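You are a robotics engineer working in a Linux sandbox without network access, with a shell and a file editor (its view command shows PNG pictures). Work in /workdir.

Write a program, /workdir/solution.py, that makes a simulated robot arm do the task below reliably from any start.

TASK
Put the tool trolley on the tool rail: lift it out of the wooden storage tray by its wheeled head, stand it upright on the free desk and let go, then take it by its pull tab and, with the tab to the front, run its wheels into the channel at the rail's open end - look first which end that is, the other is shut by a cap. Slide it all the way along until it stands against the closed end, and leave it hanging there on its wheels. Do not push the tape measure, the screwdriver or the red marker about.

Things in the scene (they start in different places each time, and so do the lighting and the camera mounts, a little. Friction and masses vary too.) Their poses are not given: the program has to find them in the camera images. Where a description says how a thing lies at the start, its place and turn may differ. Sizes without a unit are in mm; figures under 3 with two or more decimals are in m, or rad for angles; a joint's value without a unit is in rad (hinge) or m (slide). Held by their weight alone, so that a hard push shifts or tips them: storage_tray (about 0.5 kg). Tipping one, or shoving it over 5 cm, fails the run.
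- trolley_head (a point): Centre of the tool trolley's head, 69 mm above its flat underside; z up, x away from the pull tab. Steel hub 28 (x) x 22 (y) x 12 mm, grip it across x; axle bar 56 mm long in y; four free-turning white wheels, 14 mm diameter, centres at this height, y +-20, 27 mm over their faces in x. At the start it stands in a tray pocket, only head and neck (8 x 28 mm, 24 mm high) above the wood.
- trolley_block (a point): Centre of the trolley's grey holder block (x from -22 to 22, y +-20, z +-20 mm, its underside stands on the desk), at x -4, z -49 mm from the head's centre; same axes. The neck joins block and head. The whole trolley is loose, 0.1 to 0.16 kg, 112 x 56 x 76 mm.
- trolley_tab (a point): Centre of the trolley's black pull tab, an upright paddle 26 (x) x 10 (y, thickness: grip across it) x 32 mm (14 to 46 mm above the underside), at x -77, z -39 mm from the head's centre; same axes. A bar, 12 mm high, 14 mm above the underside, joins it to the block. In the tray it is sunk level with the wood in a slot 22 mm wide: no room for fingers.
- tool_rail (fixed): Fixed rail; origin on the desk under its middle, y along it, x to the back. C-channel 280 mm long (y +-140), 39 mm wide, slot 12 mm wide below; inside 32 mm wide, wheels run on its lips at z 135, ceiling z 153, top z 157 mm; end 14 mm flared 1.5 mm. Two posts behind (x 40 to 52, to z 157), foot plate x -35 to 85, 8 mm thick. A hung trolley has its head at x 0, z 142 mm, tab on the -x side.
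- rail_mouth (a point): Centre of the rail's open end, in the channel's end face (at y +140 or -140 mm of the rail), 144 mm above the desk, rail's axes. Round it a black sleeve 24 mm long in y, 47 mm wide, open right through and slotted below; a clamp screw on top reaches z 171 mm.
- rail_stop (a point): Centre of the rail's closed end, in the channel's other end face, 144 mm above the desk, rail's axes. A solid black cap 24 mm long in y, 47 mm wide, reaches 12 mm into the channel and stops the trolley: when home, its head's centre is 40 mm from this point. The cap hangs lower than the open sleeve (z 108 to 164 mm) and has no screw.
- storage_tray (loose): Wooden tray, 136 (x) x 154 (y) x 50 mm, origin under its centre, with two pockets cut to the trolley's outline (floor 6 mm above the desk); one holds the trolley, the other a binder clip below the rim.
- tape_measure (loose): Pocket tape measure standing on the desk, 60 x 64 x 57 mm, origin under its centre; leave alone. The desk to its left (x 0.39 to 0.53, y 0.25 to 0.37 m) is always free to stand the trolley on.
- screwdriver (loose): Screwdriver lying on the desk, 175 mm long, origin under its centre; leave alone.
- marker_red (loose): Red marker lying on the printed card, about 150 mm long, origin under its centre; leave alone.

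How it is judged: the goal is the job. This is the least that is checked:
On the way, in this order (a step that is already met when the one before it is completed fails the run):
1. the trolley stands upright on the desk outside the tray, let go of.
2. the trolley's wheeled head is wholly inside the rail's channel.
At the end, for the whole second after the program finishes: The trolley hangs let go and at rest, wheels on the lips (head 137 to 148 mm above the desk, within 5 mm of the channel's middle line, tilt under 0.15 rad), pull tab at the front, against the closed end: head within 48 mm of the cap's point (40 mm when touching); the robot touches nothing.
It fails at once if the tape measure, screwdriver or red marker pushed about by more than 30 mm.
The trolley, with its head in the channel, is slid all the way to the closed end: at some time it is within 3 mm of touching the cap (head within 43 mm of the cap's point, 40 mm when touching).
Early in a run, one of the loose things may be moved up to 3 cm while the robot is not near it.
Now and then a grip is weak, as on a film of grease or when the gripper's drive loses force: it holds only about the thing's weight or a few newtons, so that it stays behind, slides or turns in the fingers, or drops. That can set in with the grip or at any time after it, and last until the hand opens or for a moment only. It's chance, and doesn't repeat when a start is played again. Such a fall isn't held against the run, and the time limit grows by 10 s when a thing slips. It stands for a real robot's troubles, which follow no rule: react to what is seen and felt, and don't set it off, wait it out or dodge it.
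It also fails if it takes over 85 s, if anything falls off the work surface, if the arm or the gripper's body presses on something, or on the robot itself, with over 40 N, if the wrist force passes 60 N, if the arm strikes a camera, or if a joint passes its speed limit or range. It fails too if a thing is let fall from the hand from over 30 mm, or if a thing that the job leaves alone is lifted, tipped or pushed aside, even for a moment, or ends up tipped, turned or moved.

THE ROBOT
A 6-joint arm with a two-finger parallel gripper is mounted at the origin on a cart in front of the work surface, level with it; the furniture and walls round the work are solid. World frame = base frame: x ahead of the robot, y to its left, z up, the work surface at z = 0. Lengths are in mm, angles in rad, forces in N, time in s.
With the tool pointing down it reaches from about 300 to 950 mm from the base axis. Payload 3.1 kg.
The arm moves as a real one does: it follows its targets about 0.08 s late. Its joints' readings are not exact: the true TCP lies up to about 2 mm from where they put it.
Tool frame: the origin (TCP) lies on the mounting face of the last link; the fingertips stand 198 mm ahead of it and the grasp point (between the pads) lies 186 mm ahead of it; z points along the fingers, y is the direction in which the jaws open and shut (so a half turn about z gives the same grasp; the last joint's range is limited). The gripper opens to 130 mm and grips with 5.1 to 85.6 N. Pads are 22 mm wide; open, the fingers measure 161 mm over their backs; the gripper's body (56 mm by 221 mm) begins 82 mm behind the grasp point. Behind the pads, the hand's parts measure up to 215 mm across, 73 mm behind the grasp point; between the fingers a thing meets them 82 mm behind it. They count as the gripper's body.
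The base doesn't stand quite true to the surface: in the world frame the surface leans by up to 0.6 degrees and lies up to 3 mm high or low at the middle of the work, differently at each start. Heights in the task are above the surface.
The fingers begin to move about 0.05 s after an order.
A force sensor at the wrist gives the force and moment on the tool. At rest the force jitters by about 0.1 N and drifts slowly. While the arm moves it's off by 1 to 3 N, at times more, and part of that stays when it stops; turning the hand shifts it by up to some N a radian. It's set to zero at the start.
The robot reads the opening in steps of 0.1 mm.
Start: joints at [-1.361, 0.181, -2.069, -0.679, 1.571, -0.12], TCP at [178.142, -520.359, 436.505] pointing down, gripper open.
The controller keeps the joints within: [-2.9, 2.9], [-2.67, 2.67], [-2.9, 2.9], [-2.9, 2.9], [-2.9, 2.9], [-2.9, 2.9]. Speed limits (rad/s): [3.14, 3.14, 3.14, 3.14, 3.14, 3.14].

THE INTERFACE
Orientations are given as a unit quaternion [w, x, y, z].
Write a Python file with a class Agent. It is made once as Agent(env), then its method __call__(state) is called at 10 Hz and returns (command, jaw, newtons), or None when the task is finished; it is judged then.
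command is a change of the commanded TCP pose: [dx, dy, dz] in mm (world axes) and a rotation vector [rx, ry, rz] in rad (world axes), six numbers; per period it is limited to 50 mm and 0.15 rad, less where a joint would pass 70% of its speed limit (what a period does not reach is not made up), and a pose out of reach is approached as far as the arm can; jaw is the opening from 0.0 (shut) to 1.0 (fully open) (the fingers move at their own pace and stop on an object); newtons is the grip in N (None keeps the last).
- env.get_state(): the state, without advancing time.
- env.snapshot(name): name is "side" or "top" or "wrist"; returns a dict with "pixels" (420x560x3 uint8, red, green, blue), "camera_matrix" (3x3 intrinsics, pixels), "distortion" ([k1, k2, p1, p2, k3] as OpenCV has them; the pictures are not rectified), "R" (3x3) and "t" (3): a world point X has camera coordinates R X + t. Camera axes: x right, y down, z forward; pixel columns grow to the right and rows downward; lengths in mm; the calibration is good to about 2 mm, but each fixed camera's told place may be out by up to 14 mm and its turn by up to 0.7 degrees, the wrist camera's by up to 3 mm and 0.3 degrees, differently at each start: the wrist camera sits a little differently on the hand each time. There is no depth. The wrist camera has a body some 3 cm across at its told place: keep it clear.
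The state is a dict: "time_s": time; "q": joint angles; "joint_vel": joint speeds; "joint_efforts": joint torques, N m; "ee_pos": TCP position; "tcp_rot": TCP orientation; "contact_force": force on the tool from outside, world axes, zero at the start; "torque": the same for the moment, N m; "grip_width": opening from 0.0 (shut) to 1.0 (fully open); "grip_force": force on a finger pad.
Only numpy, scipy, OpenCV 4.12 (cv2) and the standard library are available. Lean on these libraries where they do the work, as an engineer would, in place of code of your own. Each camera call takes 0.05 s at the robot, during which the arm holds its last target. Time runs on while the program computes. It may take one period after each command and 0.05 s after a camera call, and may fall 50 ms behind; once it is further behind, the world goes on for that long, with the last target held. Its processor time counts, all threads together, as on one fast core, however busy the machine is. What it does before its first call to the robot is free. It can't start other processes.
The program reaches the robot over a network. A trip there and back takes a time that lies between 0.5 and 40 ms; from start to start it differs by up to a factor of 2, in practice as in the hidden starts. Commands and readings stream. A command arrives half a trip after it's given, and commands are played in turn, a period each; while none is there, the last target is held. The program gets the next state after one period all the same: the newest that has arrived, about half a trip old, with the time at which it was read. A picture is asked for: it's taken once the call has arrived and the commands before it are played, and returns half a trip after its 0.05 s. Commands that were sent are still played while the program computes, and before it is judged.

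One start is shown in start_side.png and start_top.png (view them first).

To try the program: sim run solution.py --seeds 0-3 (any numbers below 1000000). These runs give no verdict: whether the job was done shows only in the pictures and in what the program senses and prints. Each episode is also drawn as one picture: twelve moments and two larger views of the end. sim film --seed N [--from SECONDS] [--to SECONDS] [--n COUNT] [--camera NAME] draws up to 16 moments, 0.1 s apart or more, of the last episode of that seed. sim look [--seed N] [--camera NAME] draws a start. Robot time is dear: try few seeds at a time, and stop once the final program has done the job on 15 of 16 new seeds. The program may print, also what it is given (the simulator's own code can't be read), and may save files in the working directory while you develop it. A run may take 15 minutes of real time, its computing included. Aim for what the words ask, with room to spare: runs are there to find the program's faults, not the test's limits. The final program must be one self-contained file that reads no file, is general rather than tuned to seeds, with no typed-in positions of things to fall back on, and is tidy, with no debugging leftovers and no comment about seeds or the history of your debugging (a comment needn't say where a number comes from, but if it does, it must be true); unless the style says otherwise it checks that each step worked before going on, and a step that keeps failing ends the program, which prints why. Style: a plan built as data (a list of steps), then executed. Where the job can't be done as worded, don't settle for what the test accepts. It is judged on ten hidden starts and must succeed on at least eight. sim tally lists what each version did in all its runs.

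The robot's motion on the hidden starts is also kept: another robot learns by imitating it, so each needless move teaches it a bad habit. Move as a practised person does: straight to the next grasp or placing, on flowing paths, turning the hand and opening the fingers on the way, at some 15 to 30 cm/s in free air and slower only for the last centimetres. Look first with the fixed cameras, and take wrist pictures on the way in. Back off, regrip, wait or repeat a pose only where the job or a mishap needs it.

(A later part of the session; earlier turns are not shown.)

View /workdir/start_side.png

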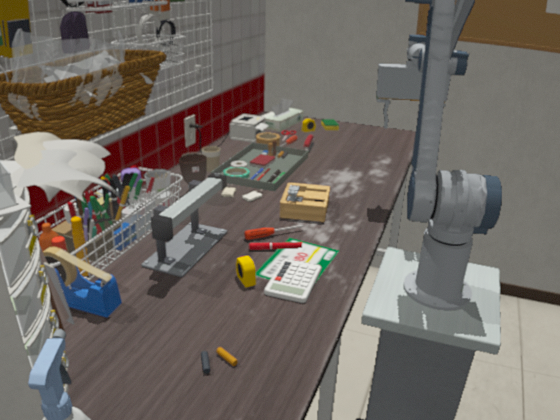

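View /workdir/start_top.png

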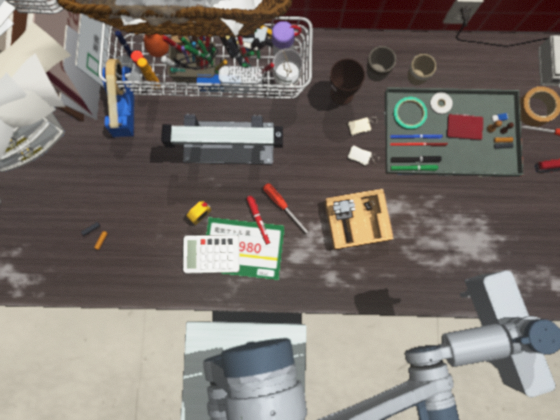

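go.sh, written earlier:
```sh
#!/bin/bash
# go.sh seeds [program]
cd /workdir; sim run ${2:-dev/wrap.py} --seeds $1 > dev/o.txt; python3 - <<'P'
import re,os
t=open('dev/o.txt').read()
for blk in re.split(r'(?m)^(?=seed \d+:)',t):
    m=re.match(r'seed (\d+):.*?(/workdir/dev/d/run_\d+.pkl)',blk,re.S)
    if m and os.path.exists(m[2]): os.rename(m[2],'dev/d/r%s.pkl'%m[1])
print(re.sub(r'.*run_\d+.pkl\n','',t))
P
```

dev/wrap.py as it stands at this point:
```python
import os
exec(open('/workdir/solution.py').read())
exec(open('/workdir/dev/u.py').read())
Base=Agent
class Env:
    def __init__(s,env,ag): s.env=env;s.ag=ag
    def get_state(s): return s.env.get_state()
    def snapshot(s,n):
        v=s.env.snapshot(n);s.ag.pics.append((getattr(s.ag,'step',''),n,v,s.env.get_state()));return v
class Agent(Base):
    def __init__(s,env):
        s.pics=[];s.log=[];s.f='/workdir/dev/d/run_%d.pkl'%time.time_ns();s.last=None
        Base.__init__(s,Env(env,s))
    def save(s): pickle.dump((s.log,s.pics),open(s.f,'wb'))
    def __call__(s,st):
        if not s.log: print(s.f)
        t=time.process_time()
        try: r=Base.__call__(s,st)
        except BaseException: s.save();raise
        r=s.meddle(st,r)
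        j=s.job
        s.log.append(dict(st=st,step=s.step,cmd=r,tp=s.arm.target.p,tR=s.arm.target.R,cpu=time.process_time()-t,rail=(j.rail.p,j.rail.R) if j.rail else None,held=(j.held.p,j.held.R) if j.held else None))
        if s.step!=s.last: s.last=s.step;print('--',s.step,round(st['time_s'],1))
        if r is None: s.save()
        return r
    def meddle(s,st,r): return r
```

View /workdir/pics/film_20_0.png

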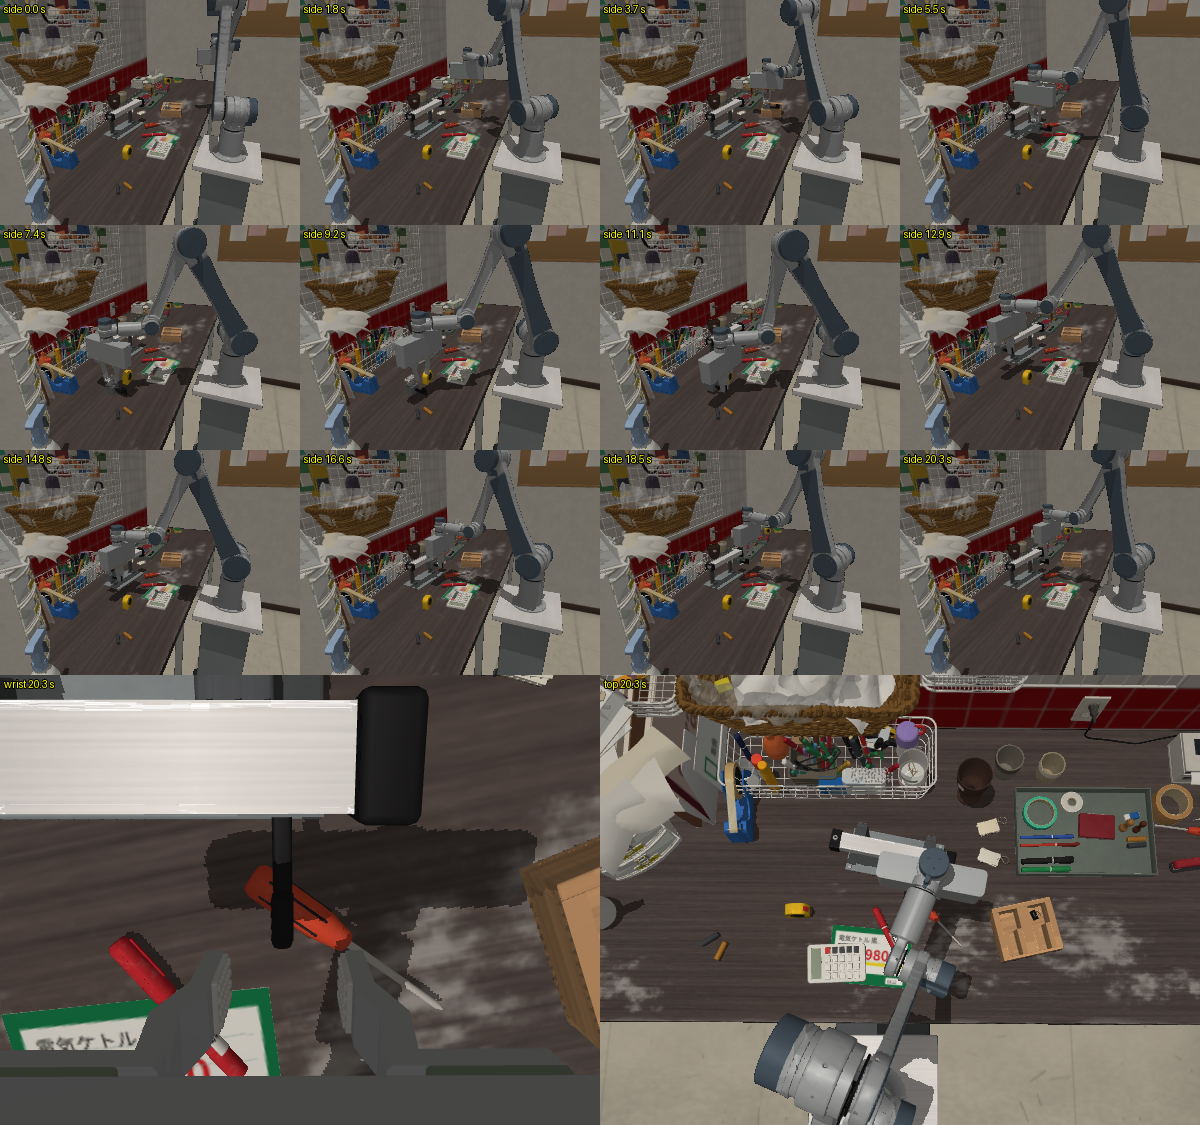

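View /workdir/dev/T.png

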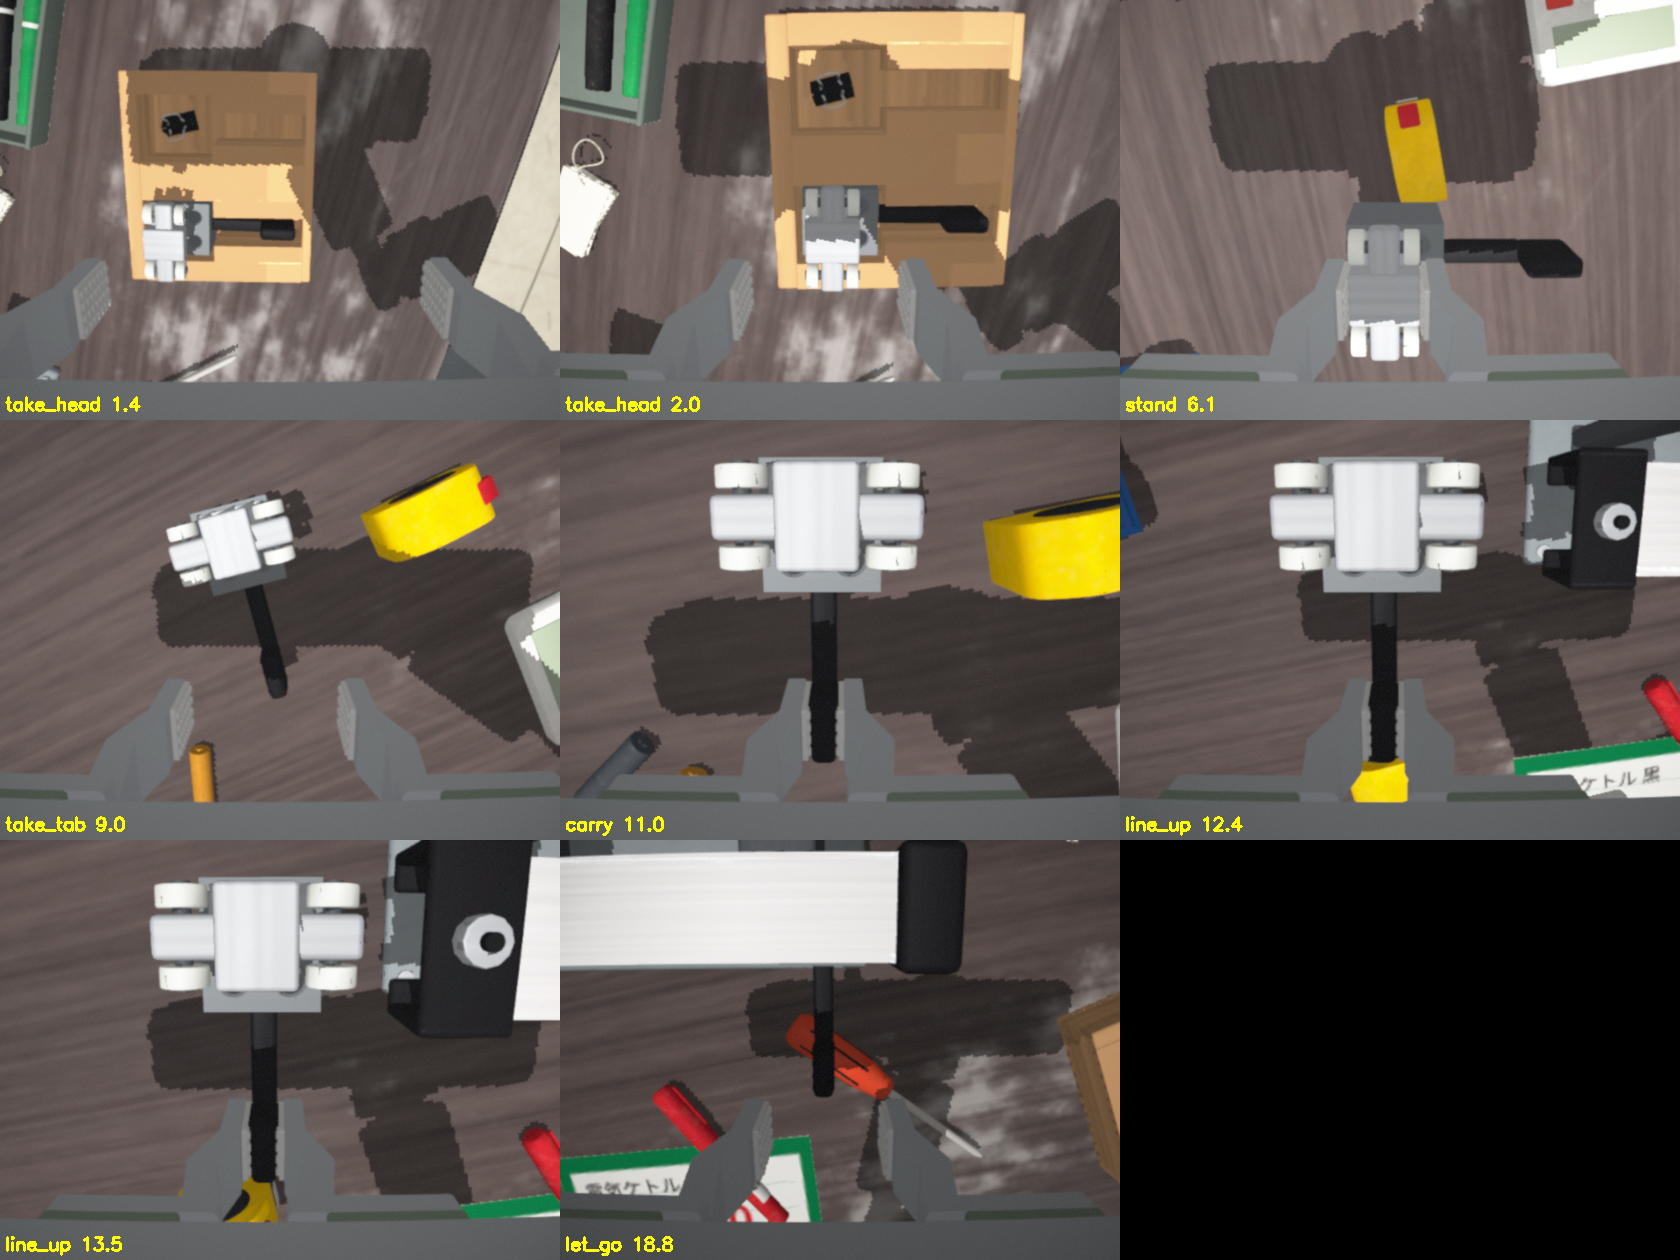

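```bash
cd /workdir; python3 - <<'E'
s=open('dev/wrap.py').read()
s=s.replace("        if r is None: s.save()\n","""        if j.held and s.arm.opening==0 and st['grip_force']<.7*s.arm.squeeze:
            if st['time_s']>getattr(s,'tw',-9)+.35: print('   !! weak',round(st['time_s'],2),round(st['grip_force'],1),round(s.arm.width,1))
            s.tw=st['time_s']
        if r is None: s.save()
""")
open('dev/wrap.py','w').write(s)
E
dev/go.sh 1-8
```

```text
seed 1: ran (20.56 s)
  peaks (forces smoothed over 0.04 s; joint_speed as a share of its limit): {'wrist_N': 20.15, 'joint_speed': 0.48}
  printed:
    -- survey 0.0
    coarse [ 491.87 -328.88   75.  ] [  0.     0.   -16.39] [607.34  26.89  -0.  ] [ 0.   -0.   11.73] 1
    -- take_head 0.4
    reg 0.38
    far [-15.   17.5   0. ] [ 504.24 -351.     72.89] [  0.58   0.02 -15.37] 0.82
    close [ 503.72 -351.84   73.82] [  0.77   0.14 -15.4 ] 0.81
    width 27.49662524927136 59.99791145324707
    -- lift_out 3.4
    -- stand 6.2
    held [ 2.4   0.81 -0.41] [-0.01  1.29  0.36] 0.81
    stood [490.9  301.02  67.23] [ 0.1  -0.24 12.03]
    -- take_tab 7.9
    tab [490.03 304.15  66.42] [ 0.06  0.59 12.  ] 0.77
    width 9.564043564963953 79.4710099697113
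    -- carry 11.0
    held [-0.65  1.82 -0.04] [-0.29  0.82 -0.39] 0.64
    -- line_up 12.6
    rail [616.07  14.77  -3.84] [-0.04  0.01 10.86] [589.72 152.38 140.06] 0.59 3.126984126984127
    held [-0.63  1.81 -0.03] [ 0.05  0.83 -0.58] 0.63
    rail [616.16  14.16  -4.5 ] [-0.03  0.02 10.93] [589.67 151.69 139.44] 0.57
    -- run_in 13.9
    stopped [  -0.29 -100.67  142.63] [0.35 0.08 0.28]
    -- let_go 18.0
    end [   0.5  -100.55  142.54] [0.31 0.26 0.01] 0.69
seed 2: ran (14.71 s)
  peaks (forces smoothed over 0.04 s; joint_speed as a share of its limit): {'wrist_N': 8.73, 'joint_speed': 0.37}
  printed:
    -- survey 0.0
    coarse [ 490.92 -246.25   75.  ] [  0.     0.   -19.03] [566.04 -48.87   0.  ] [-0.   -0.    1.08] 1
    -- take_head 0.3
    reg 0.34
    far [10.  -2.5  0. ] [ 480.48 -248.48   73.07] [  0.62   0.31 -17.33] 0.63
    close [ 478.92 -249.38   74.79] [  0.52   0.22 -17.58] 0.62
    width 27.49662524927136 59.99993920326233
    -- lift_out 3.4
    -- stand 6.0
    held [-0.1   0.46 -2.94] [ 0.4   0.43 -0.15] 0.82
    stood [490.36 300.17  69.68] [ 0.02 -0.04  1.07]
    -- take_tab 7.5
    tab [490.65 300.52  68.19] [ 0.4  -0.04  1.93] 0.87
    width 9.564043564963953 79.94183421134949
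    -- carry 10.6
    held [ 0.18 -0.2  -0.07] [-0.39  0.23 -0.19] 0.65
       !! weak 11.83 33.7 9.8
    -- line_up 12.1
    rail [548.63 -50.13  -3.49] [-0.02 -0.01  1.88] [544.02  89.83 140.47] 0.61 4.918918918918919
    held [ 1.83 -0.13  1.75] [-0.45  0.43 -0.07] 0.38
    line_up: the trolley has slipped in the fingers
seed 3: ran (20.07 s)
  peaks (forces smoothed over 0.04 s; joint_speed as a share of its limit): {'wrist_N': 19.15, 'joint_speed': 0.37}
  printed:
    -- survey 0.0
    coarse [ 424.   -364.75   75.  ] [0. 0. 0.] [505.31  35.57   0.  ] [ 0.   -0.    2.28] 1
    -- take_head 0.3
    reg 0.39
    far [ -2.5 -12.5   0. ] [ 424.29 -355.26   70.19] [ 0.54 -1.    0.7 ] 0.85
    close [ 423.61 -356.55   72.3 ] [ 0.48 -1.11  0.45] 0.82
    width 27.49662524927136 59.9995082616806
    -- lift_out 3.0
    -- stand 6.1
    held [ 0.35  0.36 -1.45] [ 0.32 -0.44  0.08] 0.72
    stood [491.65 300.69  67.4 ] [ 0.12 -0.34  2.29]
    -- take_tab 7.8
    tab [493.37 303.47  66.5 ] [ 0.38 -0.54  2.4 ] 0.87
    width 9.564043564963953 79.97234344482422
    -- carry 10.9
    held [0.05 0.29 0.42] [-0.16 -0.01 -0.02] 0.71
    -- line_up 12.2
    rail [503.7   47.42  -4.12] [-0.03 -0.03  2.19] [498.27 187.39 139.8 ] 0.55 3.455238095238095
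    held [0.04 0.26 0.53] [-0.12 -0.07 -0.06] 0.72
    rail [503.2   47.21  -3.74] [-0.03 -0.03  2.02] [498.19 187.19 140.19] 0.51
    -- run_in 13.4
    stopped [   0.16 -101.29  143.48] [ 0.41 -0.05  0.53]
    -- let_go 17.6
    end [ -0.23 -99.72 143.13] [ 0.43 -1.28  0.54] 0.83
seed 4: ran (21.8 s)
  peaks (forces smoothed over 0.04 s; joint_speed as a share of its limit): {'wrist_N': 18.53, 'joint_speed': 0.37}
  printed:
    -- survey 0.0
    coarse [ 470.84 -388.23   75.  ] [0.   0.   9.46] [631.8   25.62  -0.  ] [-0.    0.    2.28] -1
    -- take_head 0.3
    reg 0.35
    far [-17.5   5.    0. ] [ 486.24 -397.73   74.07] [ 0.33 -0.05  9.38] 0.9
    close [ 485.74 -398.76   75.72] [ 0.19 -0.2   9.29] 0.74
    width 27.49662524927136 60.00008404254913
    -- lift_out 3.1
    -- stand 6.2
    held [ 0.28  0.37 -1.9 ] [0.33 0.34 0.35] 0.7
    stood [491.11 300.74  66.68] [ 0.12 -0.24  2.61]
    -- take_tab 7.9
    tab [493.57 303.64  66.42] [0.2  0.44 2.51] 0.82
    width 9.564043564963953 79.96187567710876
    -- carry 11.0
    held [-0.05  0.53 -0.35] [-0.3   0.63  0.15] 0.66
    -- line_up 14.1
    rail [637.63  26.74  -3.96] [0.02 0.03 3.18] [ 645.49 -113.1   139.98] 0.5 4.511627906976744
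    held [-0.04  0.55 -0.44] [-0.35  0.64  0.17] 0.62
    rail [637.51  27.39  -3.22] [0.01 0.01 3.36] [ 645.76 -112.38  140.77] 0.59
    -- run_in 15.4
    stopped [  0.1  100.27 143.46] [-0.19  0.03 -0.28]
    -- let_go 19.4
    end [ -0.14  99.95 143.28] [-0.47 -0.63  0.25] 0.8
seed 5: ran (4.72 s)
  peaks (forces smoothed over 0.04 s; joint_speed as a share of its limit): {'wrist_N': 4.84, 'joint_speed': 0.42}
  printed:
    -- survey 0.0
    coarse [ 427.15 -437.1    75.  ] [  0.     0.   -25.35] [521.27  85.71  -0.  ] [ -0.    -0.   -11.35] -1
    -- take_head 0.3
    reg 0.34
    far [-5.  5.  0.] [ 430.52 -445.77   67.7 ] [  0.63  -0.28 -23.92] 0.83
    close [ 429.4  -446.58   69.95] [  1.1   -0.36 -23.88] 0.74
    width 27.49662524927136 44.901405572891235
    -- lift_out 2.9
       !! weak 2.99 3.2 27.9
    lift_out: the trolley has left the fingers
seed 6: ran (12.39 s)
  peaks (forces smoothed over 0.04 s; joint_speed as a share of its limit): {'wrist_N': 19.49, 'joint_speed': 0.38}
  printed:
    -- survey 0.0
    coarse [ 394.56 -390.92   75.  ] [ 0.    0.   -6.46] [624.58  73.02   0.  ] [ 0.    0.   10.32] 1
    -- take_head 0.3
    reg 0.44
    far [ 0.  -7.5  0. ] [ 394.3  -386.6    73.36] [ 0.5   1.04 -6.07] 0.6
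    close [ 392.26 -389.03   77.77] [ 0.97  0.83 -6.14] 0.62
    width 27.49662524927136 59.96100425720215
    -- lift_out 2.8
    -- stand 5.9
    held [-0.5   0.41 -0.65] [ 0.47  0.43 -0.26] 0.71
    stood [491.43 300.83  71.7 ] [ 0.13 -0.27 10.65]
    -- take_tab 7.4
    tab [493.98 302.54  71.35] [ 0.45  0.55 10.6 ] 0.82
    width 9.564043564963953 79.98462796211243
    -- carry 10.5
       !! weak 10.57 26.1 9.9
    held [ 1.36 -0.09 -0.28] [-0.59  0.57  0.19] 0.37
    carry: the trolley has slipped in the fingers
seed 7: ran (21.77 s)
  peaks (forces smoothed over 0.04 s; joint_speed as a share of its limit): {'wrist_N': 17.77, 'joint_speed': 0.37}
  printed:
    -- survey 0.0
    coarse [ 440.68 -226.34   75.  ] [ 0.   0.  28.3] [633.02 149.31   0.  ] [ 0.   -0.   -6.25] 1
    -- take_head 0.4
    reg 0.26
    far [ 2.5 -2.5  0. ] [ 435.16 -226.02   73.71] [ 0.84 -0.58 27.94] 0.88
    close [ 435.27 -226.81   74.45] [ 0.63 -0.75 27.77] 0.84
    width 27.49662524927136 59.998226165771484
    -- lift_out 3.4
    -- stand 5.8
    held [ 1.13 -0.02 -0.18] [ 0.54 -0.1   0.53] 0.8
    stood [455.51 300.09  72.74] [ 0.02 -0.04 -6.27]
    -- take_tab 7.2
    tab [456.84 302.66  71.49] [ 0.49  0.   -5.91] 0.82
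    width 9.564043564963953 79.85573172569275
    -- carry 10.3
    held [0.04 1.18 0.51] [-0.36  0.38  0.12] 0.65
    -- line_up 12.2
    rail [630.25 148.06   1.09] [-0.05  0.01 -6.07] [645.08 287.4  144.97] 0.58 3.7358490566037736
    line_up: the hand did not get where it was sent
seed 8: ran (21.77 s)
  peaks (forces smoothed over 0.04 s; joint_speed as a share of its limit): {'wrist_N': 13.43, 'joint_speed': 0.38}
  printed:
    -- survey 0.0
    coarse [ 504.53 -226.8    75.  ] [  0.     0.   -16.56] [523.4   31.38   0.  ] [-0.   -0.    6.61] -1
    -- take_head 0.4
    reg 0.34
    far [ -2.5 -15.    0. ] [ 506.85 -219.7    75.31] [  0.48   0.72 -14.53] 0.72
    close [ 505.23 -221.46   79.15] [  0.7    1.04 -14.19] 0.62
    width 27.49662524927136 59.98639941215515
    -- lift_out 3.4
    -- stand 6.0
    held [ 1.28  1.51 -4.83] [0.18 0.6  0.28] 0.77
    stood [490.62 300.34  67.89] [ 0.07 -0.12  6.73]
    -- take_tab 7.6
    tab [490.98 303.37  66.5 ] [0.25 0.27 7.28] 0.83
    width 9.564043564963953 79.84743118286133
    -- carry 10.7
    held [-0.08  1.1  -0.08] [-0.7   0.65 -0.39] 0.64
    -- line_up 13.9
    rail [518.68  41.22  -3.59] [0.03 0.07 6.95] [535.79 -97.81 140.33] 0.52 4.215094339622642
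    held [-0.    0.99  0.15] [-0.47  0.76 -0.28] 0.61
    rail [518.97  42.07  -2.59] [0.01 0.01 6.73] [535.41 -96.99 141.38] 0.57
    -- run_in 15.2
    stopped [  0.11 100.62 143.42] [-0.4   0.04 -0.57]
    -- let_go 19.2
    end [ -0.2   99.34 143.17] [-0.63 -0.61 -0.59] 0.83
seed 1 drawn, picture: /workdir/pics/film_28_1.png
seed 2 drawn, picture: /workdir/pics/film_28_2.png
seed 3 drawn, picture: /workdir/pics/film_28_3.png
seed 4 drawn, picture: /workdir/pics/film_28_4.png
seed 5 drawn, picture: /workdir/pics/film_28_5.png
seed 6 drawn, picture: /workdir/pics/film_28_6.png
seed 7 drawn, picture: /workdir/pics/film_28_7.png
seed 8 drawn, picture: /workdir/pics/film_28_8.png
8 run
```

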